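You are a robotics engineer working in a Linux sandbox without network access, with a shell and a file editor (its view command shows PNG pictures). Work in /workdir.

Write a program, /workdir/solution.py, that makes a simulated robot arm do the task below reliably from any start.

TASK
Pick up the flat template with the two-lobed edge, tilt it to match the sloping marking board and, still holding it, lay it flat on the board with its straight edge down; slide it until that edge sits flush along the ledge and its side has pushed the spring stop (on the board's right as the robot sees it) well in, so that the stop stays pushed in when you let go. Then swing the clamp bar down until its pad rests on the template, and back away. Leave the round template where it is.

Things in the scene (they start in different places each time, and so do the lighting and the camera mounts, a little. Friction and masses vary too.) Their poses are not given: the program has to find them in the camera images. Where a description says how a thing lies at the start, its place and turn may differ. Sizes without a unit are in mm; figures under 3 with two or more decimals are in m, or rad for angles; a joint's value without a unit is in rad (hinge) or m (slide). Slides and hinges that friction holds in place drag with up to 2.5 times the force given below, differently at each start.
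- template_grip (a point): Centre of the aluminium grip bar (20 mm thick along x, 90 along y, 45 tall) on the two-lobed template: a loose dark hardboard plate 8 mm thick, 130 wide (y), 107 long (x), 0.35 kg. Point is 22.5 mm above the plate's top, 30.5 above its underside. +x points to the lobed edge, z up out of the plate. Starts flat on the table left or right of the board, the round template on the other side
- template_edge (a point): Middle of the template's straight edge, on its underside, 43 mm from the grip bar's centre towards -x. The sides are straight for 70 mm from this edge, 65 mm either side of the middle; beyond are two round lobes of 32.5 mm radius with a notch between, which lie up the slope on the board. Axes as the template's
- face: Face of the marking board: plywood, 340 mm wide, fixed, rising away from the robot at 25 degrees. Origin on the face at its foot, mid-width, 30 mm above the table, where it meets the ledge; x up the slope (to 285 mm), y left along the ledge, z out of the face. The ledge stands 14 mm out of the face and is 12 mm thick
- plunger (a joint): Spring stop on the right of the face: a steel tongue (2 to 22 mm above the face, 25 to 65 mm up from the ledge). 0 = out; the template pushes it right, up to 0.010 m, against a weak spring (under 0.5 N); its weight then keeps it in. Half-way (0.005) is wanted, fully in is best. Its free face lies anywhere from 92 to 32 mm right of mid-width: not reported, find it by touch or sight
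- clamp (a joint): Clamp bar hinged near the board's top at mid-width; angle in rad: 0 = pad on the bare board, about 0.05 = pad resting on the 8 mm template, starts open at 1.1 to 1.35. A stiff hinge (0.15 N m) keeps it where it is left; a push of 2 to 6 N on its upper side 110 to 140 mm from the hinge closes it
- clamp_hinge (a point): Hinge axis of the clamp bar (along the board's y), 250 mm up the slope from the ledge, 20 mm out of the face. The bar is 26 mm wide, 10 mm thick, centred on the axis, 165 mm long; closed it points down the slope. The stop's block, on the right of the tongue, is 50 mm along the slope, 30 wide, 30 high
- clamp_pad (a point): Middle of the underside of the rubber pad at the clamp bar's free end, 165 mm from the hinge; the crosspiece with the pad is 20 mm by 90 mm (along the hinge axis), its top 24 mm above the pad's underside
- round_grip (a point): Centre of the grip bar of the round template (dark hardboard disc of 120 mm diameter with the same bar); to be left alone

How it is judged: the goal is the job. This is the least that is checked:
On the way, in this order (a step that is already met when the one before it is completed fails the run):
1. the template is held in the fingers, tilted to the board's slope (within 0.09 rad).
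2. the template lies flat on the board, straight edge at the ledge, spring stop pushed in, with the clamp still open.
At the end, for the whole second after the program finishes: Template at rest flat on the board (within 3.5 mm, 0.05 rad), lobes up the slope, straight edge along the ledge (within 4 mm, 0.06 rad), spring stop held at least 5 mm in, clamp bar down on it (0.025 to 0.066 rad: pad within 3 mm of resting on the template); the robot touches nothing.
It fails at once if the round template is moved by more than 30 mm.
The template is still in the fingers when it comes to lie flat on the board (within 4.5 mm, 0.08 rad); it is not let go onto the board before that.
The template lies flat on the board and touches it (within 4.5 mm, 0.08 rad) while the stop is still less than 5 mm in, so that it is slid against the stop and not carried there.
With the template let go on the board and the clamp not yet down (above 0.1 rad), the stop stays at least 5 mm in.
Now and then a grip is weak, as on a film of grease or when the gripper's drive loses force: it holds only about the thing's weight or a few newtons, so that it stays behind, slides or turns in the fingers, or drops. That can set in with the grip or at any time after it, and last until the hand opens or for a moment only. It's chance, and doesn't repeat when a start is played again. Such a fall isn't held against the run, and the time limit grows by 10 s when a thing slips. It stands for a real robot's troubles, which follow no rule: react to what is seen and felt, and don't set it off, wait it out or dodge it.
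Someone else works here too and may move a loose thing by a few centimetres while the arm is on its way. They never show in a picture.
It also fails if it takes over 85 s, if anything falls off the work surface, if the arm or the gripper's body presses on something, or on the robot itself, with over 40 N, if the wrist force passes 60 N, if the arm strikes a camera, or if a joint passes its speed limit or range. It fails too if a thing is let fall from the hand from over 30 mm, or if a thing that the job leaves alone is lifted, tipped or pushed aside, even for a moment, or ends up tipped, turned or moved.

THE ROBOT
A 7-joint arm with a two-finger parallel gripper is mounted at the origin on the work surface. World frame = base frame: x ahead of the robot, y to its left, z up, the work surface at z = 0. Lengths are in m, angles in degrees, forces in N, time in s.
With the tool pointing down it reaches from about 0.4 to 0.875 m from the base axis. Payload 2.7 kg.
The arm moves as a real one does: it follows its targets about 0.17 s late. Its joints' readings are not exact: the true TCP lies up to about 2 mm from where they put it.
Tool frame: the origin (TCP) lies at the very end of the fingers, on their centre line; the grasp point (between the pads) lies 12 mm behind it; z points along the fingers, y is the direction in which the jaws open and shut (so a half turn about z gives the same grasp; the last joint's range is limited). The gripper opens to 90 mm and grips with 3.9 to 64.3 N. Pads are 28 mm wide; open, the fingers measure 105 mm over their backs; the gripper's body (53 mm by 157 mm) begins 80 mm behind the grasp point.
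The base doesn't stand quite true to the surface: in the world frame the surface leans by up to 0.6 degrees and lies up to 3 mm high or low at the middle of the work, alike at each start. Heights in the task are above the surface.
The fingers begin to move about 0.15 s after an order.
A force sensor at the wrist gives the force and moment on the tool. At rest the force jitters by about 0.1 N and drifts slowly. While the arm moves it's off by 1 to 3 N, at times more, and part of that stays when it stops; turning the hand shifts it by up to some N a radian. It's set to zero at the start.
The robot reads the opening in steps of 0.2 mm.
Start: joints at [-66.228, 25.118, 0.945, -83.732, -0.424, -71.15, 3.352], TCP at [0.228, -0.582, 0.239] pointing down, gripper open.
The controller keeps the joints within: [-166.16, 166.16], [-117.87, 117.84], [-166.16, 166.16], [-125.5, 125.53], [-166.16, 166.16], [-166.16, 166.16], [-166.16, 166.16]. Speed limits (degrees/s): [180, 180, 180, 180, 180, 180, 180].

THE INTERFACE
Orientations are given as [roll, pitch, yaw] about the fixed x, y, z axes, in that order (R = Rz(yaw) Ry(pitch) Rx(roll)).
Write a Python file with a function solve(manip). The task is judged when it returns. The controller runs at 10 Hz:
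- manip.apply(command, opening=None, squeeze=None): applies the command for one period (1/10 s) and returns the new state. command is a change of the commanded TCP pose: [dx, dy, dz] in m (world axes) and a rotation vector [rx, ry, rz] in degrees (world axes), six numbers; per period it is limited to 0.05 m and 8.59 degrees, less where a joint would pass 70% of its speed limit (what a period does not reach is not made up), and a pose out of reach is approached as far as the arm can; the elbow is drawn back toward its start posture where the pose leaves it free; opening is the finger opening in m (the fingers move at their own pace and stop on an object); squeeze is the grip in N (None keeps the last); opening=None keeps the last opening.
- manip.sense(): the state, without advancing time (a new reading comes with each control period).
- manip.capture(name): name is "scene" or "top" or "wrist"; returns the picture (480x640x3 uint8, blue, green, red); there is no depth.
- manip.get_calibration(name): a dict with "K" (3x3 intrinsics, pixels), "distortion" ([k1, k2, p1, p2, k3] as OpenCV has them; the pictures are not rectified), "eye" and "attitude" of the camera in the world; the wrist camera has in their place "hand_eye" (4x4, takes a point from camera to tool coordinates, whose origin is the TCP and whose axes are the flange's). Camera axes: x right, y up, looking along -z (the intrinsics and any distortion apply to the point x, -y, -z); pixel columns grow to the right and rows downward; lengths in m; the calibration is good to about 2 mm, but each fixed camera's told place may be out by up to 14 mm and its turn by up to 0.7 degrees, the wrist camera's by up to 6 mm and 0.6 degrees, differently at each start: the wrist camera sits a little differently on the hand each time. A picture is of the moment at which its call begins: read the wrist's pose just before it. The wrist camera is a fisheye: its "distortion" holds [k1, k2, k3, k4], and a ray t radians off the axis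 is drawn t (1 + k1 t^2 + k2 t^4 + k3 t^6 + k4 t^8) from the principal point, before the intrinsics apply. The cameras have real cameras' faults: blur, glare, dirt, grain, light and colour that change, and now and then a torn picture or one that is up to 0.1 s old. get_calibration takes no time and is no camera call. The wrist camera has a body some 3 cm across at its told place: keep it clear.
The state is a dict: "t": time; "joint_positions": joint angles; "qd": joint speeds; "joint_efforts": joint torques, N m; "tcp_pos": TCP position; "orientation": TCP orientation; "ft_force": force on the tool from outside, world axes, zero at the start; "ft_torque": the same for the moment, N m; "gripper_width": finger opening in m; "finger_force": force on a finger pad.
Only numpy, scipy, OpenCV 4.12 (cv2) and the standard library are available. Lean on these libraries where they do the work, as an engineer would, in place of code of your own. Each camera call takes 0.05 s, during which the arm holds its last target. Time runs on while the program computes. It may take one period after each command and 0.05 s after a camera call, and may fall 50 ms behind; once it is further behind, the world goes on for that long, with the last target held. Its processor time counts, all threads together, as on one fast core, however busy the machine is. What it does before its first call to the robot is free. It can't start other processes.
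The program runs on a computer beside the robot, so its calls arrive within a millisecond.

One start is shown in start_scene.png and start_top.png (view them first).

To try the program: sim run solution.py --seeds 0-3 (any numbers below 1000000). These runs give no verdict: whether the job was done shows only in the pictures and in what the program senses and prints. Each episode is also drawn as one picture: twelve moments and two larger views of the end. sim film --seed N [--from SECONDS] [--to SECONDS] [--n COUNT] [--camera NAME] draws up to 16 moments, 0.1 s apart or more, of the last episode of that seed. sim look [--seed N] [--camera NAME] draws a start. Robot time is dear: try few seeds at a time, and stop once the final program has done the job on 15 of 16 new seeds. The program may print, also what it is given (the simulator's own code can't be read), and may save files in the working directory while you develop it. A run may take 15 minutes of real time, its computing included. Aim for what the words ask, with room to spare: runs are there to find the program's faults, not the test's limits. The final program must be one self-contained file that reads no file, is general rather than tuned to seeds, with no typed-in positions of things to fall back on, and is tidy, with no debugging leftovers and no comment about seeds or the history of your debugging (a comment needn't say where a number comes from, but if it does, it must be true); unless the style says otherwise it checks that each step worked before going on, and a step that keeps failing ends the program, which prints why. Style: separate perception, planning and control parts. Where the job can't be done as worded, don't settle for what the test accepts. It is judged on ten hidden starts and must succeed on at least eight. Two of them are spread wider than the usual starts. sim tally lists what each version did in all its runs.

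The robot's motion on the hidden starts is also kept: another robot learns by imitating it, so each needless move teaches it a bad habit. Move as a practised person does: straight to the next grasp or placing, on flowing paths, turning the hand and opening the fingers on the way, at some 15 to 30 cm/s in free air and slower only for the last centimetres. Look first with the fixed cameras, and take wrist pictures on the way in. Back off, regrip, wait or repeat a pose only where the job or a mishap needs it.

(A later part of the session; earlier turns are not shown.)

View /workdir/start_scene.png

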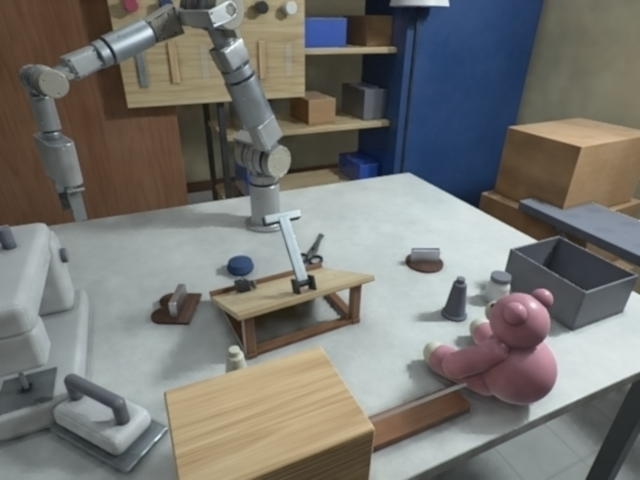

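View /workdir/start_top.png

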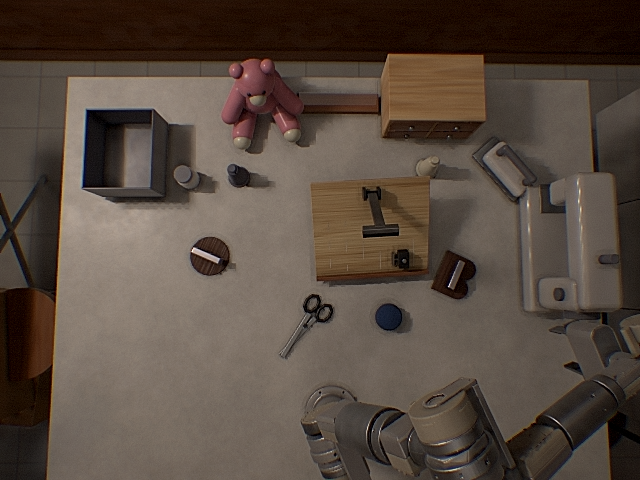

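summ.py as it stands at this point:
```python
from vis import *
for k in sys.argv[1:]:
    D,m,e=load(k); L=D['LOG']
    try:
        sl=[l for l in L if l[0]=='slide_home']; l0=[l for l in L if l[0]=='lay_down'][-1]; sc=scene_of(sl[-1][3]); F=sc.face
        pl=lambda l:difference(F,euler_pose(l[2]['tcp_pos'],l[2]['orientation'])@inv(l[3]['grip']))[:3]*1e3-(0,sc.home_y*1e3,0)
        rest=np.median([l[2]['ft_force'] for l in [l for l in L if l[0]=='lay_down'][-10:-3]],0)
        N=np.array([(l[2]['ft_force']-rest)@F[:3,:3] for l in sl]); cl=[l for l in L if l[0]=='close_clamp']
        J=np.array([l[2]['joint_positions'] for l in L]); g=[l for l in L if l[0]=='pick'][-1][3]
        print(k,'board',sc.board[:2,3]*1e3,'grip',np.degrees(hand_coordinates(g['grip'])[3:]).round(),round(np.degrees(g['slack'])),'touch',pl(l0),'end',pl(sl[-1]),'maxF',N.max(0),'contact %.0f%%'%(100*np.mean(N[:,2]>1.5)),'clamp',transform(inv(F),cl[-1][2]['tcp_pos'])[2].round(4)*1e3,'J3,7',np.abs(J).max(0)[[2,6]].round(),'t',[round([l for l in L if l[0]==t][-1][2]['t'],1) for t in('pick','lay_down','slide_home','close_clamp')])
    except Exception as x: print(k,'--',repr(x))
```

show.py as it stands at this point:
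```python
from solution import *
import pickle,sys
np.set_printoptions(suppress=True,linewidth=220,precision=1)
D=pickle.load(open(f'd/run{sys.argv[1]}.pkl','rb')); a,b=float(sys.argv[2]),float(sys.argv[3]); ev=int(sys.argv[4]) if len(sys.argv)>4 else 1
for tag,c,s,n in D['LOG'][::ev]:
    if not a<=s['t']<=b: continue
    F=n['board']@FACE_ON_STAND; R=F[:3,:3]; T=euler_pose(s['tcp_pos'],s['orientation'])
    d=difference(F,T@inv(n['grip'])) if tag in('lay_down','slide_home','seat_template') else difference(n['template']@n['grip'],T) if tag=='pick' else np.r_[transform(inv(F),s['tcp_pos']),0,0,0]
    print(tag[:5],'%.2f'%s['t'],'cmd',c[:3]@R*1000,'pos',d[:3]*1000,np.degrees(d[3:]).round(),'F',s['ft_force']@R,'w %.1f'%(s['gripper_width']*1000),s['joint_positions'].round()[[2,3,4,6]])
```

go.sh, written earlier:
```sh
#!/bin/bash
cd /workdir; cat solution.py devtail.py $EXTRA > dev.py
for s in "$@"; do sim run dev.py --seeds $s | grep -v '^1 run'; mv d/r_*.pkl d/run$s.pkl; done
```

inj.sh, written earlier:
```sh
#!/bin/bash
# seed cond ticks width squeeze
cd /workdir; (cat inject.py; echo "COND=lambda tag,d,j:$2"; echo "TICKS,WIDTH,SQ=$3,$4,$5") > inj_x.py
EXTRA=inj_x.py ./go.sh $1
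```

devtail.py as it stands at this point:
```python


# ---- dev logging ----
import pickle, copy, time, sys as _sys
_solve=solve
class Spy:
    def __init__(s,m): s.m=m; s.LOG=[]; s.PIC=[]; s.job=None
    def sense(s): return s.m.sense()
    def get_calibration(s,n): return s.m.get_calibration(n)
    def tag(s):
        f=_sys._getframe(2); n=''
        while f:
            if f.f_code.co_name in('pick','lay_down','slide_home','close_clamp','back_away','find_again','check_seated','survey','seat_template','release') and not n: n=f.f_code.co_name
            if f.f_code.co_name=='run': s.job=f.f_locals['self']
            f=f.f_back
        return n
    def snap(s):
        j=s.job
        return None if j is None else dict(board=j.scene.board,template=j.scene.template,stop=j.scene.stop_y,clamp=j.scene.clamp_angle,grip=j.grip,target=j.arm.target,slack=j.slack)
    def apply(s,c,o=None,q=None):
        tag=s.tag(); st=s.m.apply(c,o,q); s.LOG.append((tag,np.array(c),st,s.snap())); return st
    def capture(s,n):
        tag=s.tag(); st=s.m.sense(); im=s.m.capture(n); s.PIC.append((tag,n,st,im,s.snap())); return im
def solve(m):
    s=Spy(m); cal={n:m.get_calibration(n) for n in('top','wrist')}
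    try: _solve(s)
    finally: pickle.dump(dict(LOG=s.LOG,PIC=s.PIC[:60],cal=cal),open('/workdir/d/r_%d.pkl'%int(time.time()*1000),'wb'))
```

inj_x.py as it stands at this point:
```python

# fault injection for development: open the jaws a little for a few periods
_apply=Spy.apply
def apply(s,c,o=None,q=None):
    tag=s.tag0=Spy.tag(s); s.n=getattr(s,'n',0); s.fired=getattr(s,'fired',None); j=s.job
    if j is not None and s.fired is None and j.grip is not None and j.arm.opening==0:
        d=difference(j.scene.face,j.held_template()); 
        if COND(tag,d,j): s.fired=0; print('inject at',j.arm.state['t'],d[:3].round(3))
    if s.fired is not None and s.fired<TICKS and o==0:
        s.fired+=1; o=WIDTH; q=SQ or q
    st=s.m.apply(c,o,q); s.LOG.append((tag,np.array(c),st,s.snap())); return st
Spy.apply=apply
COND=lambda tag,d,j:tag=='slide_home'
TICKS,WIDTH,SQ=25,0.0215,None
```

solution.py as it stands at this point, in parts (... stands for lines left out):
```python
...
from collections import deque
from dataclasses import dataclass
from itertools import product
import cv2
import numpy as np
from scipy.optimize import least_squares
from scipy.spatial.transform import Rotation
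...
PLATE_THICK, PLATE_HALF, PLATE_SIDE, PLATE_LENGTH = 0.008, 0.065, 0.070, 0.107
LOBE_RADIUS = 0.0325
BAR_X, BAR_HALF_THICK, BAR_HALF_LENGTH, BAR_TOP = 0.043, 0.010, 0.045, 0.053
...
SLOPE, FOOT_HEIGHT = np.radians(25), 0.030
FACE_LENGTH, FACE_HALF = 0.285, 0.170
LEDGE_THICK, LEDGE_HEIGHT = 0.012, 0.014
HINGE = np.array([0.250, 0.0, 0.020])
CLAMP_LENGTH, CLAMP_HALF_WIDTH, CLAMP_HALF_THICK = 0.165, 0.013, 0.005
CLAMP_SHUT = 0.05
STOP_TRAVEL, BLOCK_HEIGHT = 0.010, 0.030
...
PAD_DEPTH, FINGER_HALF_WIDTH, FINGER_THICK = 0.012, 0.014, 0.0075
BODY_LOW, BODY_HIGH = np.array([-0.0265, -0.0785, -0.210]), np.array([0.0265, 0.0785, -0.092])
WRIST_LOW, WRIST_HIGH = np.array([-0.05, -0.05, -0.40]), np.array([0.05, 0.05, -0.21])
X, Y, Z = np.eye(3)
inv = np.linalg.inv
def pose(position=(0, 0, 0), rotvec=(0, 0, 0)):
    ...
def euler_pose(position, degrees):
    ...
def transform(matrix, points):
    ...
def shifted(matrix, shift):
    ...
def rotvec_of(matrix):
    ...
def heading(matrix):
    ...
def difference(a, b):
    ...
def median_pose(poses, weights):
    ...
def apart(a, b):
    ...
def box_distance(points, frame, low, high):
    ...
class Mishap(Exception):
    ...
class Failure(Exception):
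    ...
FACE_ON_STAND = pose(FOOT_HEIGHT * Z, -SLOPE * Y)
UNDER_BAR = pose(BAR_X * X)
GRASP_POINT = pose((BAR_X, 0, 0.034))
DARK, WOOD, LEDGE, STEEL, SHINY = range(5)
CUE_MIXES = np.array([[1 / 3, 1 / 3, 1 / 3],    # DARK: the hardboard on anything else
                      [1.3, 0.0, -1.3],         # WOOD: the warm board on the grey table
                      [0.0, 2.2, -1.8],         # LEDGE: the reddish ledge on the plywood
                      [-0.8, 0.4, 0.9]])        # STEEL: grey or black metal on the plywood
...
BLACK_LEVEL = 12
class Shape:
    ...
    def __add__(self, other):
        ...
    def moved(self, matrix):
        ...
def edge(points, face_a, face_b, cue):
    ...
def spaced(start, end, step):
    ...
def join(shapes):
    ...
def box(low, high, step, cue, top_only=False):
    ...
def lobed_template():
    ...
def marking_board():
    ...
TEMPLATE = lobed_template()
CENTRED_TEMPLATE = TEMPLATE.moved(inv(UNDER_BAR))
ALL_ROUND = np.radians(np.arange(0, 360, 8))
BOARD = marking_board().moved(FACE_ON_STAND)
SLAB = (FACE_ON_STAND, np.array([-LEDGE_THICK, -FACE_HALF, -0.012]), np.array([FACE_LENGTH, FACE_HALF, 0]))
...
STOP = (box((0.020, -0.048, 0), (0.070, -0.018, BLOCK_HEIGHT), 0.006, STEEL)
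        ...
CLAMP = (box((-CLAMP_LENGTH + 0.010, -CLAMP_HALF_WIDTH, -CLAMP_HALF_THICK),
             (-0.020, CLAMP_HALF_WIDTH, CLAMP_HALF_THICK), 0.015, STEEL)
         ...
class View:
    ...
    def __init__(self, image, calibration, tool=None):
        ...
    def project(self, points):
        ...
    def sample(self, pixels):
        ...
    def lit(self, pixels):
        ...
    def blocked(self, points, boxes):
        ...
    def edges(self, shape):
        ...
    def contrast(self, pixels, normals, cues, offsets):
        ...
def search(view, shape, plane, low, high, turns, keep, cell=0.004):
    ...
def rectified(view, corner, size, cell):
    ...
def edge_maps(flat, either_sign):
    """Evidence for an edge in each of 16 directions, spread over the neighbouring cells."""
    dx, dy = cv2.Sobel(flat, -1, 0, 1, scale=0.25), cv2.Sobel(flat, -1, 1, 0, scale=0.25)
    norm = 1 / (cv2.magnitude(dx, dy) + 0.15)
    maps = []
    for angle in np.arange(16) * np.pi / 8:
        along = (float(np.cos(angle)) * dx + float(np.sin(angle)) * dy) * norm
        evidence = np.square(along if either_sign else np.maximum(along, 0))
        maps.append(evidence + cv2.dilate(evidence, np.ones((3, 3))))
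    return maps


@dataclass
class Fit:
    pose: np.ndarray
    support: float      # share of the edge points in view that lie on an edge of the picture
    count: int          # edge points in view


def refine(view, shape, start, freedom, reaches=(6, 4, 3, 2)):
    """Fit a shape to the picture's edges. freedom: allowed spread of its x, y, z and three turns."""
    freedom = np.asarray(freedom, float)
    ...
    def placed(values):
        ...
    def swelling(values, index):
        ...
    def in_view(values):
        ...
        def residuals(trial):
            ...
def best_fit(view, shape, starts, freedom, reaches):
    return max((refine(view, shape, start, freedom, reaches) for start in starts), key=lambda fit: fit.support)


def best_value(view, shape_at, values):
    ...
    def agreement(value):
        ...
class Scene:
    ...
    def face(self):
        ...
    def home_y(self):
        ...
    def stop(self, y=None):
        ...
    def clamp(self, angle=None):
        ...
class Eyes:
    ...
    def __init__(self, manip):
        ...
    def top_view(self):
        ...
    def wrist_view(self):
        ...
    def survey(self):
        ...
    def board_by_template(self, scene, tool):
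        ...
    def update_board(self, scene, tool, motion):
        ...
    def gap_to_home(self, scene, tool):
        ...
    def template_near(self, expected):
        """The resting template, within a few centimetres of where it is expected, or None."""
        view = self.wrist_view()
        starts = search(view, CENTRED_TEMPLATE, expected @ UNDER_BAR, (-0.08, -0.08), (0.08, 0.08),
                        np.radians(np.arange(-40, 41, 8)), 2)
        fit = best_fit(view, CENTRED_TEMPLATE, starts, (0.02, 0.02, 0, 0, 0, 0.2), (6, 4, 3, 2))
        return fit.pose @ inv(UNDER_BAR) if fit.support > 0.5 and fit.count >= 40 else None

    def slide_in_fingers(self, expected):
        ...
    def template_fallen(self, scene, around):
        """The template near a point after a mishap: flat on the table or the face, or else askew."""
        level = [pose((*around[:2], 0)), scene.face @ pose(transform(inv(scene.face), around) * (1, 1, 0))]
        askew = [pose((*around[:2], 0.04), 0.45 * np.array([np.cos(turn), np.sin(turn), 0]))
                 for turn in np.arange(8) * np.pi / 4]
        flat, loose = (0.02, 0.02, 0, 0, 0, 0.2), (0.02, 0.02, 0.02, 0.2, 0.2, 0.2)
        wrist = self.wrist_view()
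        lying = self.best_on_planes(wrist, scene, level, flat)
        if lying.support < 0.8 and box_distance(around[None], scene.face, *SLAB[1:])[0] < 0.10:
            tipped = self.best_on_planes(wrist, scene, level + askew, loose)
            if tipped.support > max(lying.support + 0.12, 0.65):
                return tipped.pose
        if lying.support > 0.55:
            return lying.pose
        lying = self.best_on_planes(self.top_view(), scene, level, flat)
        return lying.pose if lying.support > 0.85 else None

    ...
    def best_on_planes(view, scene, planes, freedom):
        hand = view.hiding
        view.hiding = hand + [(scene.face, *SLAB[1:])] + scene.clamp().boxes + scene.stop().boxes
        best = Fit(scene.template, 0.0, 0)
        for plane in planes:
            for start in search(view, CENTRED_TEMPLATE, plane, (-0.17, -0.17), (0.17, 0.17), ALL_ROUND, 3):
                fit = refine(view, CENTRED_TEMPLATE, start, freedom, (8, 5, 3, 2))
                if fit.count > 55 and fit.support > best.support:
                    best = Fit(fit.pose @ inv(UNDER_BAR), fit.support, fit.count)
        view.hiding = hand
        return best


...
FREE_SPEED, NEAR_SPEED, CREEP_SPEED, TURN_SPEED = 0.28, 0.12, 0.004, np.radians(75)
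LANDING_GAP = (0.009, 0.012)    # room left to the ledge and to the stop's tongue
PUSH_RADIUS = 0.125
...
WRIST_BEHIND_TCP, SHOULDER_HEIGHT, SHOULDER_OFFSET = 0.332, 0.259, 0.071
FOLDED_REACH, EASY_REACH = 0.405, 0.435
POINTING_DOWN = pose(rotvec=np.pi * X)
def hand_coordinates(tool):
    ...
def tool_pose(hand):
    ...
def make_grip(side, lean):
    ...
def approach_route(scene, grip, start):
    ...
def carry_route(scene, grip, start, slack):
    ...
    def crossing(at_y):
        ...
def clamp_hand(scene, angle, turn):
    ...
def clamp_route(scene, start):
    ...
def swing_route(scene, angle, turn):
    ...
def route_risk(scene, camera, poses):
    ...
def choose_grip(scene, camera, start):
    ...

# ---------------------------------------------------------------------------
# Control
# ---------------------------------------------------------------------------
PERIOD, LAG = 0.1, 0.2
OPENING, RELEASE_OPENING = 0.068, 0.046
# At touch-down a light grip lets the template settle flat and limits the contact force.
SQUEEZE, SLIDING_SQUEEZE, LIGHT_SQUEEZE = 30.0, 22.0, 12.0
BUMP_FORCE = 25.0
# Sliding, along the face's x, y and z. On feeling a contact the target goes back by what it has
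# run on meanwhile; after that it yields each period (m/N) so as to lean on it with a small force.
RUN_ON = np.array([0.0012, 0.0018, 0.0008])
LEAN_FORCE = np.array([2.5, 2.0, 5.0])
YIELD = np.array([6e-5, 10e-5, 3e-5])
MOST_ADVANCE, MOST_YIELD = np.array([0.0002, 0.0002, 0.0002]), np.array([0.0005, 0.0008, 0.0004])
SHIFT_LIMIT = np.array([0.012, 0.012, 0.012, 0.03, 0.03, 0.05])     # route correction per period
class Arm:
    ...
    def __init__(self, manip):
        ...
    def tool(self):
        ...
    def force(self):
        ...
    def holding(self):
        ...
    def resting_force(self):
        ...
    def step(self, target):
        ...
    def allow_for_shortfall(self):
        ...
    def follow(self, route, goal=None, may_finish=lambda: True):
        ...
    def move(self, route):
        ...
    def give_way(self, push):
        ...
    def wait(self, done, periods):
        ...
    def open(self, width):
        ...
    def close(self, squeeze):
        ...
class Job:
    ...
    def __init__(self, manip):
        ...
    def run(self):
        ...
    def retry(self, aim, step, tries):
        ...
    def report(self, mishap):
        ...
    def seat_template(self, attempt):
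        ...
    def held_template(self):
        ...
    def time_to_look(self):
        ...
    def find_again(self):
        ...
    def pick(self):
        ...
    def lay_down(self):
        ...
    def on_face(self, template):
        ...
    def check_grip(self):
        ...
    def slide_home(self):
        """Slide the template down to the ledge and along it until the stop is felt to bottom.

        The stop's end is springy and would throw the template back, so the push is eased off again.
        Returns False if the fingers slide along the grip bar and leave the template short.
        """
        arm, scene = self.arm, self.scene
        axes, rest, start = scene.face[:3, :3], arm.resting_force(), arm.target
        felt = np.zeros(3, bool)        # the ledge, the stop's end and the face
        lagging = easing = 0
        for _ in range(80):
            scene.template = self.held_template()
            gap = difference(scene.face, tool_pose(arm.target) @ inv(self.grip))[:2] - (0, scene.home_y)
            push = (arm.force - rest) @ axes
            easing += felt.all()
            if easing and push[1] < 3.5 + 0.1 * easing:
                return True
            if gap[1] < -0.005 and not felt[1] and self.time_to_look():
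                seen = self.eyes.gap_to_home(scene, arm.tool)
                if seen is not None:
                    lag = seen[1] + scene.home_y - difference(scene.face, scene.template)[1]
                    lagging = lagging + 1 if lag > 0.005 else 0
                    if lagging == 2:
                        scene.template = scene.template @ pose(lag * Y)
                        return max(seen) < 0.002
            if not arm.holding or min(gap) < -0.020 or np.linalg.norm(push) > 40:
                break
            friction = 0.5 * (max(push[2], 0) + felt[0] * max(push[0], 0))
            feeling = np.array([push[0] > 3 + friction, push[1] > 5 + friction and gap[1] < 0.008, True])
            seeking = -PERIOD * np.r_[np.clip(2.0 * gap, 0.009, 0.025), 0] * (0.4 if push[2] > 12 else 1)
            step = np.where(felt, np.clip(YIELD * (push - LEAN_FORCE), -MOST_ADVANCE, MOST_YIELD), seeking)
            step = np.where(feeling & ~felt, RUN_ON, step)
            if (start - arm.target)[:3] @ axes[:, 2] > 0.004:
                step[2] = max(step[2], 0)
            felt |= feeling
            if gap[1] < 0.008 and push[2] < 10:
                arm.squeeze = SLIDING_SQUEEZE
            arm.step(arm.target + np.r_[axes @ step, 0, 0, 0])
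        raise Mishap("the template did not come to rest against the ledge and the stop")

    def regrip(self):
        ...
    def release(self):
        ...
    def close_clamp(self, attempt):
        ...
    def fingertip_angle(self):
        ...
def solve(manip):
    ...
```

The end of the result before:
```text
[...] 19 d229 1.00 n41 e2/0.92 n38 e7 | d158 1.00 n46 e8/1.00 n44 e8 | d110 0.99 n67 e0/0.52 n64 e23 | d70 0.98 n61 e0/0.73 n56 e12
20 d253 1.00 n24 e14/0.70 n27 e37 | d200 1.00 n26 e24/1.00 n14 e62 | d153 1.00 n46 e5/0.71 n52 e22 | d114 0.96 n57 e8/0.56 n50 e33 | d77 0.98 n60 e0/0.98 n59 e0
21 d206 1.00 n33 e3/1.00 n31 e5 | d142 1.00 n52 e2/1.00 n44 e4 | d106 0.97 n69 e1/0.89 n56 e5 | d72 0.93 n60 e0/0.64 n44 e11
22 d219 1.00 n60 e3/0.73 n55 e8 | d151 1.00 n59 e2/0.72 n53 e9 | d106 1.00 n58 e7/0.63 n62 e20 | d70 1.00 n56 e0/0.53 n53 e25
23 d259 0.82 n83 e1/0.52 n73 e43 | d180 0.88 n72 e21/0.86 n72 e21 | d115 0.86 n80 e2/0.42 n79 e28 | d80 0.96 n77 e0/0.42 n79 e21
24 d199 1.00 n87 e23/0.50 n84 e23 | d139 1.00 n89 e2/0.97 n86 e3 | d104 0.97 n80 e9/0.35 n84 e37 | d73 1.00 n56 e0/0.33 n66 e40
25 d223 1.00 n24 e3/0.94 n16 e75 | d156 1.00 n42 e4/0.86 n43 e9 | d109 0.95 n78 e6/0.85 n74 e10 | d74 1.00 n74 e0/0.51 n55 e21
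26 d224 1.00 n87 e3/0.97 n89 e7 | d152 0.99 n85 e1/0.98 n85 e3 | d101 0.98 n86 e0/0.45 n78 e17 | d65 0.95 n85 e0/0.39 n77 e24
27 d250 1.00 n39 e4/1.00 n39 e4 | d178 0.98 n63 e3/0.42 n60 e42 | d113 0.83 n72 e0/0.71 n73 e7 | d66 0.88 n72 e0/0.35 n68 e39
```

```bash
cd /workdir && python3 - <<'E'
s=open('solution.py').read()
def rep(a,b):
    global s
    assert s.count(a)==1,(s.count(a),a)
    s=s.replace(a,b)
rep('''    count: int          # edge points in view
''','''    count: int          # edge points in view

    @property
    def merit(self):
        return self.support * np.sqrt(self.count)
''')
rep("for start in starts), key=lambda fit: fit.support)","for start in starts), key=lambda fit: fit.merit)")
rep("if fit.support > 0.5 and fit.count >= 40 else None","if fit.support > 0.65 and fit.count >= 40 else None")
rep("if fit.count > 55 and fit.support > best.support:","if fit.count >= 45 and fit.merit > best.merit:")
rep("if lying.support > 0.55:","if lying.support > 0.65:")
open('solution.py','w').write(s)
s=open('devtail.py').read()
s=s.replace("def solve(m):","""_g=Eyes.gap_to_home
def g(self,sc,tool):
    r=_g(self,sc,tool); print(_sys._getframe(1).f_code.co_name,None if r is None else (r*1e3).round(1)); return r
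Eyes.gap_to_home=g
def solve(m):""")
open('devtail.py','w').write(s)
E
./go.sh 20 21 22 28 29 30; python3 summ.py 20 21 22 28 29 30
```

```text
seed 20: ran (20.72 s, 0.33 s of it while the program computed)
  peaks (forces smoothed over 0.04 s; joint_speed as a share of its limit): {'wrist_N': 28.84, 'joint_speed': 0.68}; upsets: ['template was moved 26 mm at 1.2 s']
  printed:
    slide_home [-0.4 -0.4]
    slide_home [-1.  -0.9]
    release [-0.2  0.7]
seed 20 drawn, picture: /workdir/pics/film_73_20.png
seed 21: ran (21.41 s, 0.26 s of it while the program computed)
  peaks (forces smoothed over 0.04 s; joint_speed as a share of its limit): {'wrist_N': 22.77, 'joint_speed': 0.55}
  printed:
    slide_home [ 0.4 -0.1]
    release [0.6 1.1]
seed 21 drawn, picture: /workdir/pics/film_74_21.png
seed 22: ran (23.37 s, 0.32 s of it while the program computed)
  peaks (forces smoothed over 0.04 s; joint_speed as a share of its limit): {'wrist_N': 16.04, 'joint_speed': 0.51}
  printed:
    slide_home [ 0.2 -1.6]
    slide_home [ 0.1 -2.3]
    slide_home [ 0.2 -3.4]
    release [0.2 0. ]
seed 22 drawn, picture: /workdir/pics/film_75_22.png
seed 28: ran (20.28 s, 0.28 s of it while the program computed)
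  peaks (forces smoothed over 0.04 s; joint_speed as a share of its limit): {'wrist_N': 19.24, 'joint_speed': 0.46}
  printed:
    release [0.1 0.5]
seed 28 drawn, picture: /workdir/pics/film_76_28.png
seed 29: ran (26.55 s, 0.3 s of it while the program computed)
  peaks (forces smoothed over 0.04 s; joint_speed as a share of its limit): {'wrist_N': 40.09, 'joint_speed': 0.69}
  printed:
    13.3 s: the template did not come to rest against the ledge and the stop
    release [-2.6  2.7]
seed 29 drawn, picture: /workdir/pics/film_77_29.png
seed 30: ran (23.47 s, 0.28 s of it while the program computed)
  peaks (forces smoothed over 0.04 s; joint_speed as a share of its limit): {'wrist_N': 28.67, 'joint_speed': 0.46}
  printed:
    slide_home [ 0.4 -1.3]
    slide_home [-0.  -2.1]
    slide_home [ 0.4 -1.9]
    slide_home [-0.1 -2. ]
    release [-0.4  0.5]
seed 30 drawn, picture: /workdir/pics/film_78_30.png
20 board [422.2   5.8] grip [ 20.   0. -90.] 10 touch [ 9.3 19.9  1. ] end [ 0.2 -0.2  1. ] maxF [ 9.8 12.9 13.9] contact 84% clamp 34.8 J3,7 [ 64. 111.] t [4.4, 10.8, 14.7, 18.6]
21 board [476.3 100.8] grip [ -0.   0. -90.] 0 touch [ 9.  21.4 -1.6] end [ 1.8 -0.2 -1.3] maxF [ 6.9  8.9 27.7] contact 50% clamp 34.4 J3,7 [ 53. 104.] t [3.9, 10.8, 13.9, 19.3]
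22 board [430.6 -88.3] grip [ 10.   0. -90.] 10 touch [ 5.8 21.5  2.1] end [ 3.4 -2.1  2.4] maxF [ 8.6 14.  10.5] contact 90% clamp 34.4 J3,7 [65. 77.] t [6.2, 12.0, 16.1, 21.3]
28 board [479.7 -55.6] grip [ -0.   0. -90.] 0 touch [ 7.5 21.   2.8] end [ 0.1 -1.2  2.3] maxF [11.2 15.5 19. ] contact 50% clamp 35.4 J3,7 [ 43. 107.] t [5.7, 11.3, 13.7, 18.2]
29 board [435.3  -1.7] grip [-20.   0. -90.] 0 touch [ 7.2 20.   2.7] end [ 0.5 -0.4  2.3] maxF [10.9 21.8 34.1] contact 98% clamp 35.2 J3,7 [ 80. 157.] t [6.0, 16.4, 19.0, 24.4]
30 board [437.6 102.1] grip [-0. -0. 90.] 10 touch [ 9.3 21.7  0.3] end [-1.6 -2.1  0.5] maxF [ 8.7 18.3 26.2] contact 48% clamp 35.5 J3,7 [ 66. 117.] t [3.4, 11.6, 16.2, 21.4]
```

```bash
cd /workdir && python3 show.py 29 9.5 14 1| cut -c1-125; echo; python3 show.py 29 16 19.5 1| cut -c1-125; echo; python3 show.py 30 9 16.4 2| cut -c1-125
```

View /workdir/pics/film_77_29.png

```text
lay_d 9.50 cmd [ 0.3 -2.1 -2.1] pos [  9.2 -10.4  14.4] [-0. -0. -0.] F [ 0.9 -2.6 -1.9] w 20.0 [ -59. -125.   28.   90.]
lay_d 9.65 cmd [-0.3 -1.  -1.4] pos [ 10.9 -16.1   9.3] [ 0. -0.  0.] F [ 1.4 -3.1 -1.8] w 20.0 [ -58. -125.   29.   90.]
lay_d 9.75 cmd [-0.6  0.2 -0.8] pos [ 10.6 -17.1   7.7] [0. 0. 0.] F [ 1.2 -2.1 -1.7] w 20.0 [ -58. -125.   29.   89.]
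lay_d 9.85 cmd [-0.6  0.6 -0.4] pos [ 10.1 -17.3   6.5] [0. 0. 0.] F [ 1.3 -2.3 -1.8] w 20.0 [ -57. -125.   29.   89.]
lay_d 10.00 cmd [-0.6  0.9 -0.1] pos [  9.1 -17.7   5.6] [0. 0. 0.] F [ 1.2 -2.3 -1.8] w 20.0 [ -57. -125.   29.   89.]
lay_d 10.10 cmd [ 0.   0.1 -0.4] pos [  8.7 -17.9   5.3] [-0.  0.  0.] F [ 1.3 -2.4 -1.7] w 20.0 [ -57. -125.   29.   89.]
lay_d 10.20 cmd [ 0.   0.1 -0.4] pos [  8.4 -18.    4.9] [-0.  0. -0.] F [ 1.4 -2.2 -1.9] w 20.0 [ -57. -125.   29.   89.]
lay_d 10.30 cmd [ 0.   0.1 -0.4] pos [  8.2 -18.1   4.8] [-0.  0. -0.] F [ 1.6 -2.1 -1.6] w 20.0 [ -57. -125.   29.   90.]
lay_d 10.40 cmd [-0.  -0.  -0.4] pos [  8.1 -18.1   4.6] [-0.  0. -0.] F [ 0.9 -2.7 -1.5] w 20.0 [ -57. -125.   29.   90.]
lay_d 10.50 cmd [ 0.1  0.4 -0.5] pos [  8.5 -17.    3.9] [-0.  0. -0.] F [ 1.5 -2.7 -1.7] w 20.0 [ -57. -125.   29.   90.]
lay_d 10.60 cmd [-0.  -0.  -0.4] pos [  9.  -15.9   3.3] [-0.  0. -0.] F [ 1.3 -2.5 -2.1] w 20.0 [ -57. -125.   29.   90.]
lay_d 10.70 cmd [-0.  -0.  -0.4] pos [  9.2 -15.2   2.9] [ 0.  0. -0.] F [ 1.3 -2.5 -1.6] w 20.0 [ -57. -125.   30.   90.]
lay_d 10.80 cmd [-0.  -0.  -0.4] pos [  9.1 -14.6   2.5] [ 0.  0. -0.] F [ 1.1 -2.6 -1.1] w 19.9 [ -57. -125.   30.   90.]
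lay_d 10.90 cmd [-0.  -0.  -0.4] pos [  9.1 -14.5   2.4] [ 0.  0. -0.] F [ 1.6 -3.7  2. ] w 19.9 [ -57. -125.   30.   90.]
slide 11.00 cmd [-1.8 -2.5  0.8] pos [  8.9 -14.2   2.1] [ 0.  0. -0.] F [ 2.2 -3.6  8.4] w 20.0 [ -57. -125.   30.   90.]
slide 11.10 cmd [-1.4 -2.5  0.2] pos [  8.9 -14.1   1.6] [ 0. -0.  0.] F [ 5.5 -5.4 24.5] w 20.0 [ -57. -125.   31.   88.]
slide 11.20 cmd [-0.5 -1.   0.4] pos [  8.9 -14.    1. ] [ 0. -0.  0.] F [ 5.8  1.4 24. ] w 20.0 [ -57. -125.   33.   86.]
slide 11.30 cmd [-0.4 -1.   0.4] pos [  9.  -14.1   0.7] [ 0. -0.  0.] F [ 4.8  4.7 25. ] w 20.0 [ -58. -125.   34.   84.]
slide 11.40 cmd [-0.5 -1.   0.4] pos [  8.8 -14.8   0.6] [ 0. -0.  0.] F [ 3.8  5.9 22.1] w 20.0 [ -58. -125.   36.   83.]
slide 11.50 cmd [-0.5 -1.   0.4] pos [  8.3 -15.6   0.7] [ 0. -0.  1.] F [ 4.5  0.7 10.2] w 20.0 [ -58. -125.   36.   82.]
slide 11.60 cmd [-1.2 -2.5  0.2] pos [  7.4 -16.4   0.8] [ 1. -0.  1.] F [ 3.3 -0.7  5.7] w 20.0 [ -58. -125.   38.   81.]
slide 11.70 cmd [-0.9 -2.5  0.1] pos [  6.3 -17.4   0.8] [ 1. -0.  1.] F [ 2.3 -1.4  3.2] w 20.0 [ -59. -125.   39.   79.]
slide 11.80 cmd [-0.9 -2.3 -0. ] pos [  5.2 -18.9   0.8] [ 1. -0.  1.] F [ 1.7 -0.5  2.5] w 20.0 [ -59. -125.   41.   77.]
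slide 11.90 cmd [-0.9 -1.8 -0. ] pos [  4.4 -21.1   0.8] [ 1. -0.  1.] F [ 1.2 -1.   2.5] w 19.9 [ -60. -125.   43.   75.]
slide 12.00 cmd [-0.9 -1.5 -0. ] pos [  3.6 -23.2   0.8] [ 1. -0.  1.] F [ 1.7 -0.4  3.3] w 19.9 [ -60. -125.   45.   72.]
slide 12.10 cmd [-0.9 -1.3  0. ] pos [  2.9 -25.    0.8] [ 1. -0.  1.] F [ 2.1 -0.3  3.3] w 19.9 [ -60. -125.   47.   70.]
slide 12.20 cmd [-0.9 -1.1  0. ] pos [  2.1 -26.6   0.8] [ 1. -0.  1.] F [ 2.5 -0.3  3.9] w 19.9 [ -61. -125.   49.   69.]
slide 12.30 cmd [-0.9 -0.9  0. ] pos [  1.3 -27.8   0.8] [ 1. -0.  1.] F [ 2.4 -0.2  3.7] w 19.9 [ -61. -125.   51.   67.]
slide 12.40 cmd [-0.9 -0.9  0. ] pos [  0.5 -29.1   0.8] [ 1. -0.  1.] F [ 2.5 -0.3  4.3] w 19.9 [ -62. -125.   52.   65.]
slide 12.50 cmd [-0.9 -0.9  0. ] pos [  0.1 -30.2   0.8] [ 1. -0.  1.] F [5.7 1.3 3.7] w 19.9 [ -62. -125.   54.   63.]
slide 12.60 cmd [-0.9 -0.9  0. ] pos [ -0.2 -31.6   0.8] [ 0. -0.  0.] F [8.1 1.3 2.1] w 19.9 [ -63. -125.   56.   61.]
slide 12.70 cmd [ 1.2 -0.9 -0. ] pos [ -0.3 -33.1   0.8] [ 0. -0.  0.] F [ 9.8  0.9 -0.2] w 19.9 [ -63. -125.   58.   60.]
slide 12.80 cmd [ 0.4 -0.9 -0.1] pos [ -0.3 -33.5   0.8] [ 0. -0.  0.] F [9.3 1.1 0.9] w 19.9 [ -64. -125.   59.   59.]
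slide 12.90 cmd [ 0.3 -0.9 -0.1] pos [ -0.2 -34.    0.7] [ 0. -0.  0.] F [9.  1.6 3.5] w 19.9 [ -64. -125.   59.   58.]
slide 13.00 cmd [ 0.3 -0.9  0. ] pos [ -0.2 -35.1   0.7] [ 0. -0.  0.] F [8.1 2.1 4.4] w 19.9 [ -64. -125.   59.   58.]
slide 13.10 cmd [ 0.3 -0.9  0. ] pos [ -0.2 -36.2   0.7] [ 0. -0.  1.] F [7.1 6.4 9.4] w 19.9 [ -64. -125.   59.   58.]
slide 13.20 cmd [ 0.2 -0.9  0.2] pos [ -0.2 -36.6   0.7] [ 0. -0.  1.] F [ 5.3 14.9 26.8] w 19.9 [ -64. -125.   59.   58.]
slide 13.30 cmd [ 0.1 -0.4  0.4] pos [ -0.2 -36.9   0.7] [ 0. -0.  1.] F [ 4.9 18.6 33.2] w 20.0 [ -64. -125.   59.   58.]
lay_d 13.40 cmd [0.  0.4 5. ] pos [ -0.3 -37.    0.8] [ 0. -0.  1.] F [ 6.6 15.3 20.9] w 20.0 [ -64. -125.   59.   57.]
lay_d 13.55 cmd [0.3 0.6 9.8] pos [ -1.5 -36.2   4.1] [ 1. -0.  0.] F [ 7.2  6.1 -4.1] w 19.9 [ -65. -125.   59.   57.]
lay_d 13.65 cmd [ 0.5  2.3 13.1] pos [ -1.5 -36.   10. ] [ 1. -0.  0.] F [ 6.2  5.3 -4.5] w 19.9 [ -66. -125.   60.   57.]
lay_d 13.75 cmd [ 1.   6.2 12.8] pos [ -1.9 -34.7  20. ] [1. 0. 0.] F [ 1.1 -0.  -2.9] w 19.9 [ -69. -125.   60.   57.]
lay_d 13.90 cmd [1.3 5.8 5.9] pos [ -1.  -32.5  36.6] [ 0. -0.  0.] F [ 2.  -3.1 -1.4] w 19.9 [ -73. -125.   59.   58.]
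lay_d 14.00 cmd [ 1.3  5.7 -0.9] pos [ -3.  -29.6  43.7] [ 0.  0. -0.] F [ 1.1 -2.1 -1.6] w 19.9 [ -74. -125.   58.   60.]

lay_d 16.00 cmd [ 0.   0.1 -0.4] pos [  7.7 -17.4   4.3] [-0.  0. -0.] F [ 0.7 -2.4 -1.7] w 20.0 [ -66. -124.   62.   54.]
lay_d 16.10 cmd [ 0.2  0.4 -0.6] pos [  7.6 -17.3   3.9] [-0.  0. -0.] F [ 0.6 -2.5 -1.5] w 20.0 [ -66. -124.   62.   54.]
lay_d 16.20 cmd [-0.  -0.  -0.4] pos [  7.4 -17.1   3.5] [-0.  0. -0.] F [ 0.5 -2.7 -1.6] w 20.0 [ -66. -124.   62.   54.]
lay_d 16.30 cmd [-0.  -0.  -0.4] pos [  7.3 -17.    3.1] [-0.  0. -0.] F [ 0.9 -2.4 -1.5] w 20.0 [ -66. -124.   62.   54.]
lay_d 16.40 cmd [ 0.2  0.3 -0.6] pos [  7.2 -17.    2.7] [-0.  0. -0.] F [ 0.4 -1.3  1. ] w 20.0 [ -66. -124.   62.   53.]
slide 16.50 cmd [-1.8 -2.5  0.8] pos [  7.2 -17.1   2.4] [-0.  0. -0.] F [ 0.3 -0.5  2.5] w 19.9 [ -66. -124.   62.   53.]
slide 16.60 cmd [-1.4 -2.5 -0. ] pos [  7.4 -18.1   2.1] [-0.  0. -0.] F [ 1.  -0.2  2.5] w 19.9 [ -66. -124.   62.   53.]
slide 16.70 cmd [-1.1 -2.5 -0. ] pos [  6.4 -20.3   2.1] [-0.  0. -0.] F [ 1.2 -1.   2. ] w 19.9 [ -65. -124.   62.   52.]
slide 16.80 cmd [-0.9 -2.5 -0. ] pos [  4.7 -22.8   2.2] [-0.  0. -0.] F [ 1.5 -1.1  2.4] w 19.9 [ -65. -124.   63.   52.]
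slide 16.90 cmd [-0.9 -2.5 -0. ] pos [  3.4 -25.3   2.3] [-0.  0. -0.] F [ 1.8 -0.6  3.2] w 19.9 [ -65. -124.   63.   51.]
slide 17.00 cmd [-0.9 -2.  -0. ] pos [  2.5 -27.6   2.3] [-0.  0. -0.] F [3.  0.5 3.3] w 19.9 [ -65. -125.   64.   50.]
slide 17.10 cmd [-0.9 -1.6 -0. ] pos [  2.2 -29.7   2.2] [-0. -0. -0.] F [4.2 0.3 3.2] w 19.9 [ -65. -125.   64.   49.]
slide 17.20 cmd [-0.9 -1.3 -0. ] pos [  1.9 -31.3   2.1] [-0. -0. -0.] F [6.5 1.4 7.4] w 19.9 [ -65. -125.   65.   48.]
slide 17.30 cmd [-0.9 -1.   0.1] pos [  1.8 -31.9   1.7] [-0. -0. -0.] F [ 7.8  5.5 19.6] w 19.9 [ -65. -125.   66.   47.]
slide 17.40 cmd [-0.4 -0.4  0.4] pos [  1.9 -32.    1.5] [-0. -0. -0.] F [ 6.8  7.8 27. ] w 20.0 [ -65. -125.   66.   46.]
slide 17.50 cmd [-0.4 -0.4  0.4] pos [  2.  -31.9   1.5] [ 0. -0.  0.] F [ 7.7  1.5 11.9] w 20.0 [ -65. -125.   67.   46.]
slide 17.60 cmd [-0.4 -0.4  0.3] pos [  1.8 -31.8   1.6] [ 0. -0. -0.] F [8.4 1.2 7.4] w 19.9 [ -65. -125.   68.   45.]
slide 17.70 cmd [ 1.2 -0.9  0.1] pos [  1.7 -32.    1.7] [ 0. -0. -0.] F [8.9 1.5 5.8] w 19.9 [ -66. -125.   68.   44.]
slide 17.80 cmd [ 0.3 -0.9  0.1] pos [  1.5 -32.4   1.8] [ 0. -0. -0.] F [9.5 1.2 3.8] w 20.0 [ -66. -125.   69.   44.]
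slide 17.90 cmd [ 0.4 -0.9  0. ] pos [  1.2 -33.2   1.9] [ 0. -0. -0.] F [10.   1.5  3.4] w 20.0 [ -66. -125.   69.   44.]
slide 18.00 cmd [ 0.4 -0.9 -0. ] pos [  1.  -34.4   2. ] [ 0. -0. -0.] F [10.1  1.6  2.5] w 20.0 [ -66. -125.   69.   44.]
slide 18.10 cmd [ 0.4 -0.9 -0. ] pos [  0.8 -35.9   2.1] [ 0. -0. -0.] F [9.6 0.5 0.4] w 20.0 [ -66. -125.   69.   44.]
slide 18.20 cmd [ 0.4 -0.9 -0.1] pos [  0.7 -37.1   2.1] [ 0. -0. -0.] F [9.8 4.1 1.2] w 20.0 [ -66. -125.   69.   43.]
slide 18.30 cmd [ 0.4 -0.9 -0.1] pos [  0.6 -38.    2.1] [-0. -0. -0.] F [11.6  8.3  3.3] w 20.0 [ -66. -125.   69.   43.]
slide 18.40 cmd [ 0.5 -0.9 -0. ] pos [  0.5 -38.7   2.1] [-0. -0. -0.] F [10.2 11.4  5.9] w 20.0 [ -66. -125.   69.   43.]
slide 18.50 cmd [0.4 1.8 0.1] pos [  0.5 -39.1   2. ] [ 0. -0. -0.] F [ 9.  14.4 11.5] w 20.0 [ -66. -125.   69.   43.]
slide 18.60 cmd [0.3 0.8 0.2] pos [  0.5 -39.1   2. ] [ 0. -0. -0.] F [ 8.5 10.3 11.4] w 20.0 [ -66. -125.   69.   43.]
slide 18.70 cmd [0.3 0.8 0.2] pos [  0.5 -38.9   2. ] [ 0. -0. -1.] F [ 8.5  6.3 11.6] w 20.0 [ -66. -125.   69.   43.]
slide 18.80 cmd [0.3 0.7 0.2] pos [  0.5 -38.5   2. ] [ 0. -0. -1.] F [7.9 3.9 4.7] w 19.9 [ -66. -125.   69.   43.]
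slide 18.90 cmd [0.3 0.4 0. ] pos [  0.5 -37.7   2.2] [ 0. -0. -1.] F [7.  2.4 2.7] w 19.9 [ -66. -125.   69.   44.]
slide 19.00 cmd [ 0.2  0.3 -0. ] pos [  0.5 -37.4   2.3] [ 0. -0. -1.] F [7.  1.3 0.4] w 19.9 [ -66. -125.   69.   44.]
relea 19.10 cmd [0. 0. 0.] pos [ 43.4 -42.   25.2] [0. 0. 0.] F [ 6.8  1.  -0.1] w 19.9 [ -66. -125.   69.   44.]
relea 19.20 cmd [0. 0. 0.] pos [ 42.7 -42.2  25.3] [0. 0. 0.] F [ 2.  -1.2  1.6] w 22.5 [ -66. -125.   69.   44.]
relea 19.30 cmd [0. 0. 0.] pos [ 42.4 -43.3  26.1] [0. 0. 0.] F [ 2.2 -2.2  0.9] w 32.9 [ -66. -125.   68.   44.]
close 19.45 cmd [-0.2 -0.2  3.7] pos [ 43.1 -43.7  26.9] [0. 0. 0.] F [ 2.3 -2.3  1.1] w 45.1 [ -67. -125.   68.   44.]

lay_d 9.03 cmd [ 3.2  0.2 -7.4] pos [-0.1 39.8 49. ] [-0.  5. -0.] F [-1.1 -2.3 -4.8] w 19.9 [ -40. -124.   12.  -76.]
lay_d 9.28 cmd [ 2.2  0.2 -5.8] pos [ 6.1 39.8 31.6] [-0.  3. -0.] F [-0.9 -2.6 -4.2] w 20.0 [ -41. -125.   18.  -81.]
lay_d 9.53 cmd [ 0.8  0.1 -3.5] pos [10.3 41.6 17.8] [-0.  1.  0.] F [-1.6 -2.2 -4.5] w 20.0 [ -42. -125.   25.  -87.]
lay_d 9.72 cmd [ 0.2 -0.  -1.7] pos [11.9 36.5 12.2] [-0. -0. -0.] F [-1.1 -2.6 -4.2] w 20.0 [ -41. -125.   27.  -89.]
lay_d 9.97 cmd [-0.  -0.  -0.6] pos [10.1 37.3  7.6] [-0.  0. -0.] F [-1.2 -2.1 -4.1] w 20.0 [ -40. -125.   27.  -90.]
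lay_d 10.22 cmd [-0.2  0.1 -0.3] pos [10.4 36.8  5.5] [-0.  0.  0.] F [-0.9 -2.2 -4.2] w 20.0 [ -40. -125.   28.  -90.]
lay_d 10.43 cmd [-0.2  0.1 -0.3] pos [10.1 36.7  4.8] [-0.  0.  0.] F [-1.  -2.5 -4.3] w 20.0 [ -40. -125.   28.  -90.]
lay_d 10.62 cmd [-0.   0.  -0.4] pos [ 9.6 36.5  3.9] [-0.  0. -0.] F [-1.2 -2.4 -4.4] w 20.0 [ -40. -125.   28.  -90.]
lay_d 10.82 cmd [-0.   0.  -0.4] pos [ 9.7 36.4  3.4] [-0.  0. -0.] F [-1.4 -2.4 -4.3] w 20.0 [ -40. -125.   28.  -90.]
lay_d 11.03 cmd [-0.   0.  -0.4] pos [ 9.2 38.1  2.8] [-0.  0. -0.] F [-1.2 -2.3 -4.4] w 20.0 [ -40. -125.   28.  -90.]
lay_d 11.22 cmd [-0.   0.  -0.4] pos [ 9.  38.8  2. ] [-0.  0. -0.] F [-1.1 -2.5 -4.5] w 20.0 [ -39. -125.   28.  -90.]
lay_d 11.43 cmd [-0.   0.  -0.4] pos [ 9.3 38.   1.1] [-0.  0. -0.] F [-1.1 -2.5 -4.3] w 20.0 [ -39. -125.   28.  -90.]
lay_d 11.62 cmd [-0.   0.  -0.4] pos [ 9.3 37.7  0.3] [-0.  0. -0.] F [-2.2 -1.8  0.7] w 19.9 [ -39. -125.   28.  -90.]
slide 11.82 cmd [-1.4 -2.5  0.1] pos [ 9.2 38.1 -0.2] [-0.  0. -0.] F [ 0.8 -1.8 16.6] w 20.0 [ -39. -125.   30.  -92.]
slide 12.03 cmd [-0.4 -1.   0.4] pos [ 8.5 36.2 -0.4] [ 0. -0. -0.] F [-1.   1.6  8.9] w 19.9 [ -40. -125.   33.  -95.]
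slide 12.22 cmd [-0.9 -2.5 -0.1] pos [ 6.2 31.6  0. ] [-0. -0. -0.] F [-0.9 -2.1 -3.6] w 19.9 [ -41. -125.   35.  -97.]
slide 12.43 cmd [-0.9 -1.8 -0.1] pos [ 4.  26.3  0.6] [-0.  0. -0.] F [-1.3 -2.6 -4.5] w 19.9 [ -42. -125.   38. -101.]
slide 12.62 cmd [-0.9 -1.2 -0.1] pos [ 2.2 22.7  0.3] [-0.  0. -0.] F [-1.3 -2.1 -4.5] w 19.9 [ -43. -125.   41. -105.]
slide 12.82 cmd [-0.9 -0.9 -0.1] pos [ 0.3 20.1  0.4] [-0.  0. -0.] F [-1.3 -1.8 -4.3] w 19.9 [ -44. -125.   44. -108.]
slide 13.03 cmd [-0.9 -0.9 -0.1] pos [-1.4 18.3  0.4] [-0.  0. -0.] F [-0.4 -1.6 -4.5] w 19.9 [ -45. -125.   47. -111.]
slide 13.22 cmd [ 1.2 -0.9 -0.2] pos [-1.6 16.1  0.2] [-0. -0. -0.] F [ 5.2 -0.2 -4.2] w 19.9 [ -46. -125.   50. -114.]
slide 13.43 cmd [ 0.3 -0.9 -0.1] pos [-1.8 14.9  0.1] [-0. -0.  0.] F [ 6.4 -0.6 -3.4] w 19.9 [ -46. -125.   51. -115.]
slide 13.62 cmd [ 0.3 -0.9 -0.1] pos [-2. 14. -0.] [-0. -0.  0.] F [ 7.1  3.1 -1.9] w 19.9 [ -46. -125.   51. -116.]
slide 13.88 cmd [ 0.4 -0.9 -0. ] pos [-2.1 12.4 -0.2] [-0.  0.  0.] F [ 5.4 12.3 12. ] w 19.9 [ -46. -125.   51. -116.]
slide 14.07 cmd [ 0.2 -0.4  0.4] pos [-2.2 12.3 -0.1] [-0.  0.  0.] F [ 4.1 15.5 21.8] w 19.9 [ -46. -125.   51. -116.]
slide 14.32 cmd [ 0.2 -0.4  0.4] pos [-2.2 12.3 -0.1] [-0.  0.  0.] F [ 5.1 12.7 16.8] w 19.9 [ -46. -125.   51. -116.]
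slide 14.57 cmd [ 0.2 -0.4  0.3] pos [-2.2 12.4 -0.1] [-0.  0.  0.] F [ 6.4 10.6  8. ] w 19.9 [ -46. -125.   51. -116.]
slide 14.78 cmd [ 0.4 -0.9  0.2] pos [-2.2 12.4 -0. ] [-0.  0.  0.] F [ 7.   8.1 -0.1] w 19.9 [ -46. -125.   51. -116.]
slide 15.03 cmd [ 0.3  1.8 -0. ] pos [-2.2 12.   0.3] [-0.  0.  0.] F [ 5.9 11.4 -0.3] w 19.9 [ -46. -125.   51. -116.]
slide 15.22 cmd [ 0.2  0.8 -0.1] pos [-2.1 12.   0.5] [-0.  0.  0.] F [ 4.2  9.3 -2.7] w 19.9 [ -46. -125.   51. -116.]
slide 15.43 cmd [ 0.1  0.8 -0.2] pos [-1.9 12.3  1. ] [ 0.  0. -0.] F [ 3.2  6.7 -6.1] w 19.9 [ -46. -125.   51. -116.]
slide 15.62 cmd [ 0.1  0.6 -0.2] pos [-1.7 13.   1.3] [ 0.  0. -0.] F [ 2.3  4.8 -5.2] w 19.9 [ -47. -125.   51. -116.]
slide 15.82 cmd [ 0.1  0.5 -0.1] pos [-1.7 13.4  1. ] [-0.  0. -0.] F [ 2.1  4.1 -3.1] w 19.9 [ -47. -125.   51. -115.]
slide 16.02 cmd [ 0.1  0.4 -0.1] pos [-1.6 13.7  0.8] [-0.  0. -0.] F [ 2.1  2.9 -3.6] w 19.9 [ -47. -125.   51. -115.]
slide 16.23 cmd [ 0.   0.3 -0.1] pos [-1.6 13.9  0.5] [-0.  0. -0.] F [ 2.   2.  -2.5] w 19.9 [ -47. -125.   51. -115.]
```

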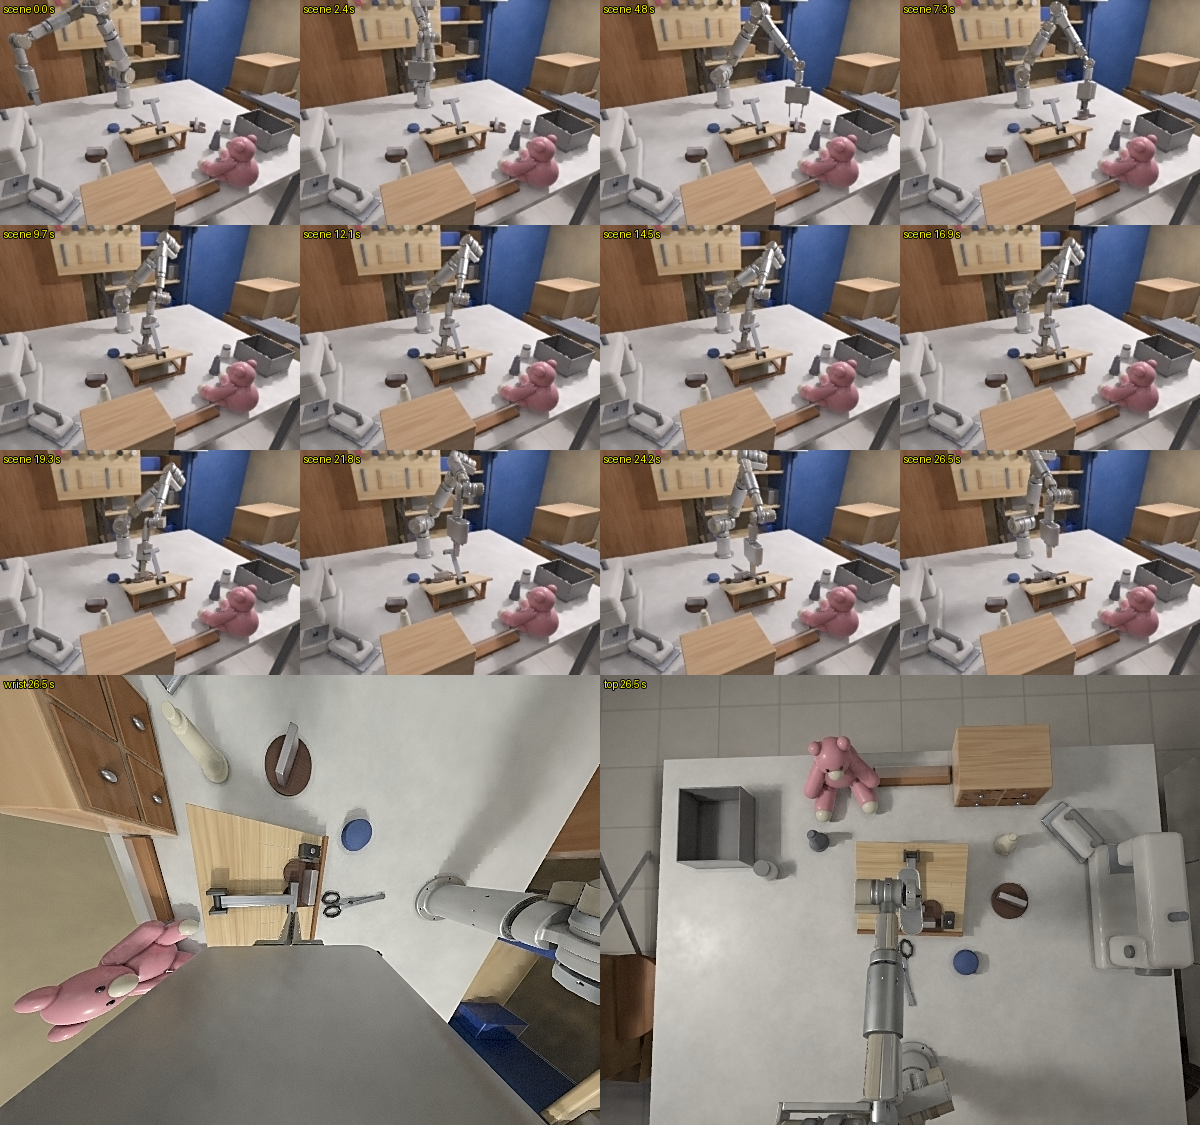

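```bash
cd /workdir && python3 - <<'E'
s=open('solution.py').read()
def rep(a,b):
    global s
    assert s.count(a)==1,(s.count(a),a)
    s=s.replace(a,b)
rep("30.0, 22.0, 12.0","30.0, 18.0, 12.0")
rep("np.linalg.norm(push) > 40:","np.linalg.norm(push) > 45:")
rep('''            feeling = np.array([push[0] > 3 + friction, push[1] > 5 + friction and gap[1] < 0.008, True])
''','''            past_home = difference(scene.face, scene.template)[1] < scene.home_y
            stopped = gap[1] < 0.008 and push[1] > 5 + (min(friction, 5) if past_home else friction)
            feeling = np.array([push[0] > 3 + friction, stopped, True])
''')
open('solution.py','w').write(s)
E
./inj.sh 29 "False" 0 0 None; ./inj.sh 13 "tag=='lay_down' and abs(d[1])<0.15 and d[1]>0" 6 0.024 None; ./inj.sh 10 "tag=='lay_down' and abs(d[1])<0.17" 8 0.024 None; ./inj.sh 12 "tag=='slide_home'" 25 0.0215 None;  ./inj.sh 21 "tag=='lay_down' and d[1]>-0.02" 8 0.024 None; python3 summ.py 29 13 10 12 21
```

```text
seed 29: ran (21.47 s, 0.32 s of it while the program computed)
  peaks (forces smoothed over 0.04 s; joint_speed as a share of its limit): {'wrist_N': 23.37, 'joint_speed': 0.69}
  printed:
    release [-1.4  3.6]
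seed 29 drawn, picture: /workdir/pics/film_79_29.png
seed 13: ran (27.62 s, 0.32 s of it while the program computed)
  peaks (forces smoothed over 0.04 s; joint_speed as a share of its limit): {'wrist_N': 31.85, 'joint_speed': 0.47}; upsets: ['template was moved 32 mm at 3.6 s']
  printed:
    inject at 9.1083 [0.004 0.147 0.025]
    10.2 s: the template has shifted in the fingers
    slide_home [-2.4  4. ]
    slide_home [-2.3  0.6]
    release [-2.8  4.3]
    release [-2.8  4.2]
    release [-2.5  4.4]
    13.0 s: the template did not stay against the ledge and the stop
    slide_home [-0.2 -0.2]
    release [-0.4  0.9]
seed 13 drawn, picture: /workdir/pics/film_80_13.png
seed 10: ran (18.52 s, 0.28 s of it while the program computed)
  peaks (forces smoothed over 0.04 s; joint_speed as a share of its limit): {'wrist_N': 24.58, 'joint_speed': 0.5}
  printed:
    inject at 7.725 [0.004 0.168 0.026]
    9.3 s: the template has shifted in the fingers
    release [0.  3.5]
seed 10 drawn, picture: /workdir/pics/film_81_10.png
seed 12: ran (25.53 s, 0.28 s of it while the program computed)
  peaks (forces smoothed over 0.04 s; joint_speed as a share of its limit): {'wrist_N': 24.44, 'joint_speed': 0.55}
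  printed:
    inject at 11.4333 [0.01  0.001 0.002]
    slide_home [-2.1  6.3]
    slide_home [-2.4  5.3]
    13.9 s: the fingers slid along the grip bar
    slide_home [-2.8 -1.9]
    release [-2.5 -0.3]
seed 12 drawn, picture: /workdir/pics/film_82_12.png
seed 21: ran (28.02 s, 1.07 s of it while the program computed)
  peaks (forces smoothed over 0.04 s; joint_speed as a share of its limit): {'wrist_N': 14.24, 'joint_speed': 0.55}
  printed:
    inject at 7.2667 [-0.    -0.007  0.057]
    8.6 s: the template slipped out of the fingers
    slide_home [-1.3  0.6]
    release [-0.6  3. ]
seed 21 drawn, picture: /workdir/pics/film_83_21.png
29 board [435.1  -2.3] grip [-20.   0. -90.] 0 touch [ 9.6 19.7  2.4] end [0.1 0.7 0.9] maxF [10.6 14.2 25.4] contact 59% clamp 35.2 J3,7 [ 76. 157.] t [6.0, 11.2, 14.1, 19.4]
13 board [473.   31.7] grip [ -0.   0. -90.] 0 touch [ 7.9 22.8  1.2] end [-0.3 -0.5  0.8] maxF [10.5 12.4 13.8] contact 89% clamp 35.8 J3,7 [ 55. 127.] t [15.8, 18.8, 21.3, 25.5]
10 board [501.7  13.7] grip [ -0.   0. -90.] 0 touch [ 8.2 23.4 14.1] end [ 2.3 -0.6 -0.4] maxF [ 8.  12.3 21.9] contact 58% clamp 35.4 J3,7 [ 30. 146.] t [5.9, 9.3, 11.8, 16.4]
12 board [427.9 131.5] grip [ -0.   0. -90.] 0 touch [ 9.7 22.6  1.7] end [-1.9 -1.8  0.4] maxF [10.3 11.3 26.3] contact 87% clamp 35.2 J3,7 [ 78. 164.] t [6.2, 11.4, 18.1, 23.4]
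21 board [479.5  97.7] grip [-20.   0. -90.] 0 touch [ 9.5 21.6 -4.1] end [ 0.  -0.2 -6.5] maxF [7.1 9.3 4.4] contact 91% clamp 35.5 J3,7 [ 71. 133.] t [12.8, 18.0, 21.4, 25.9]
```

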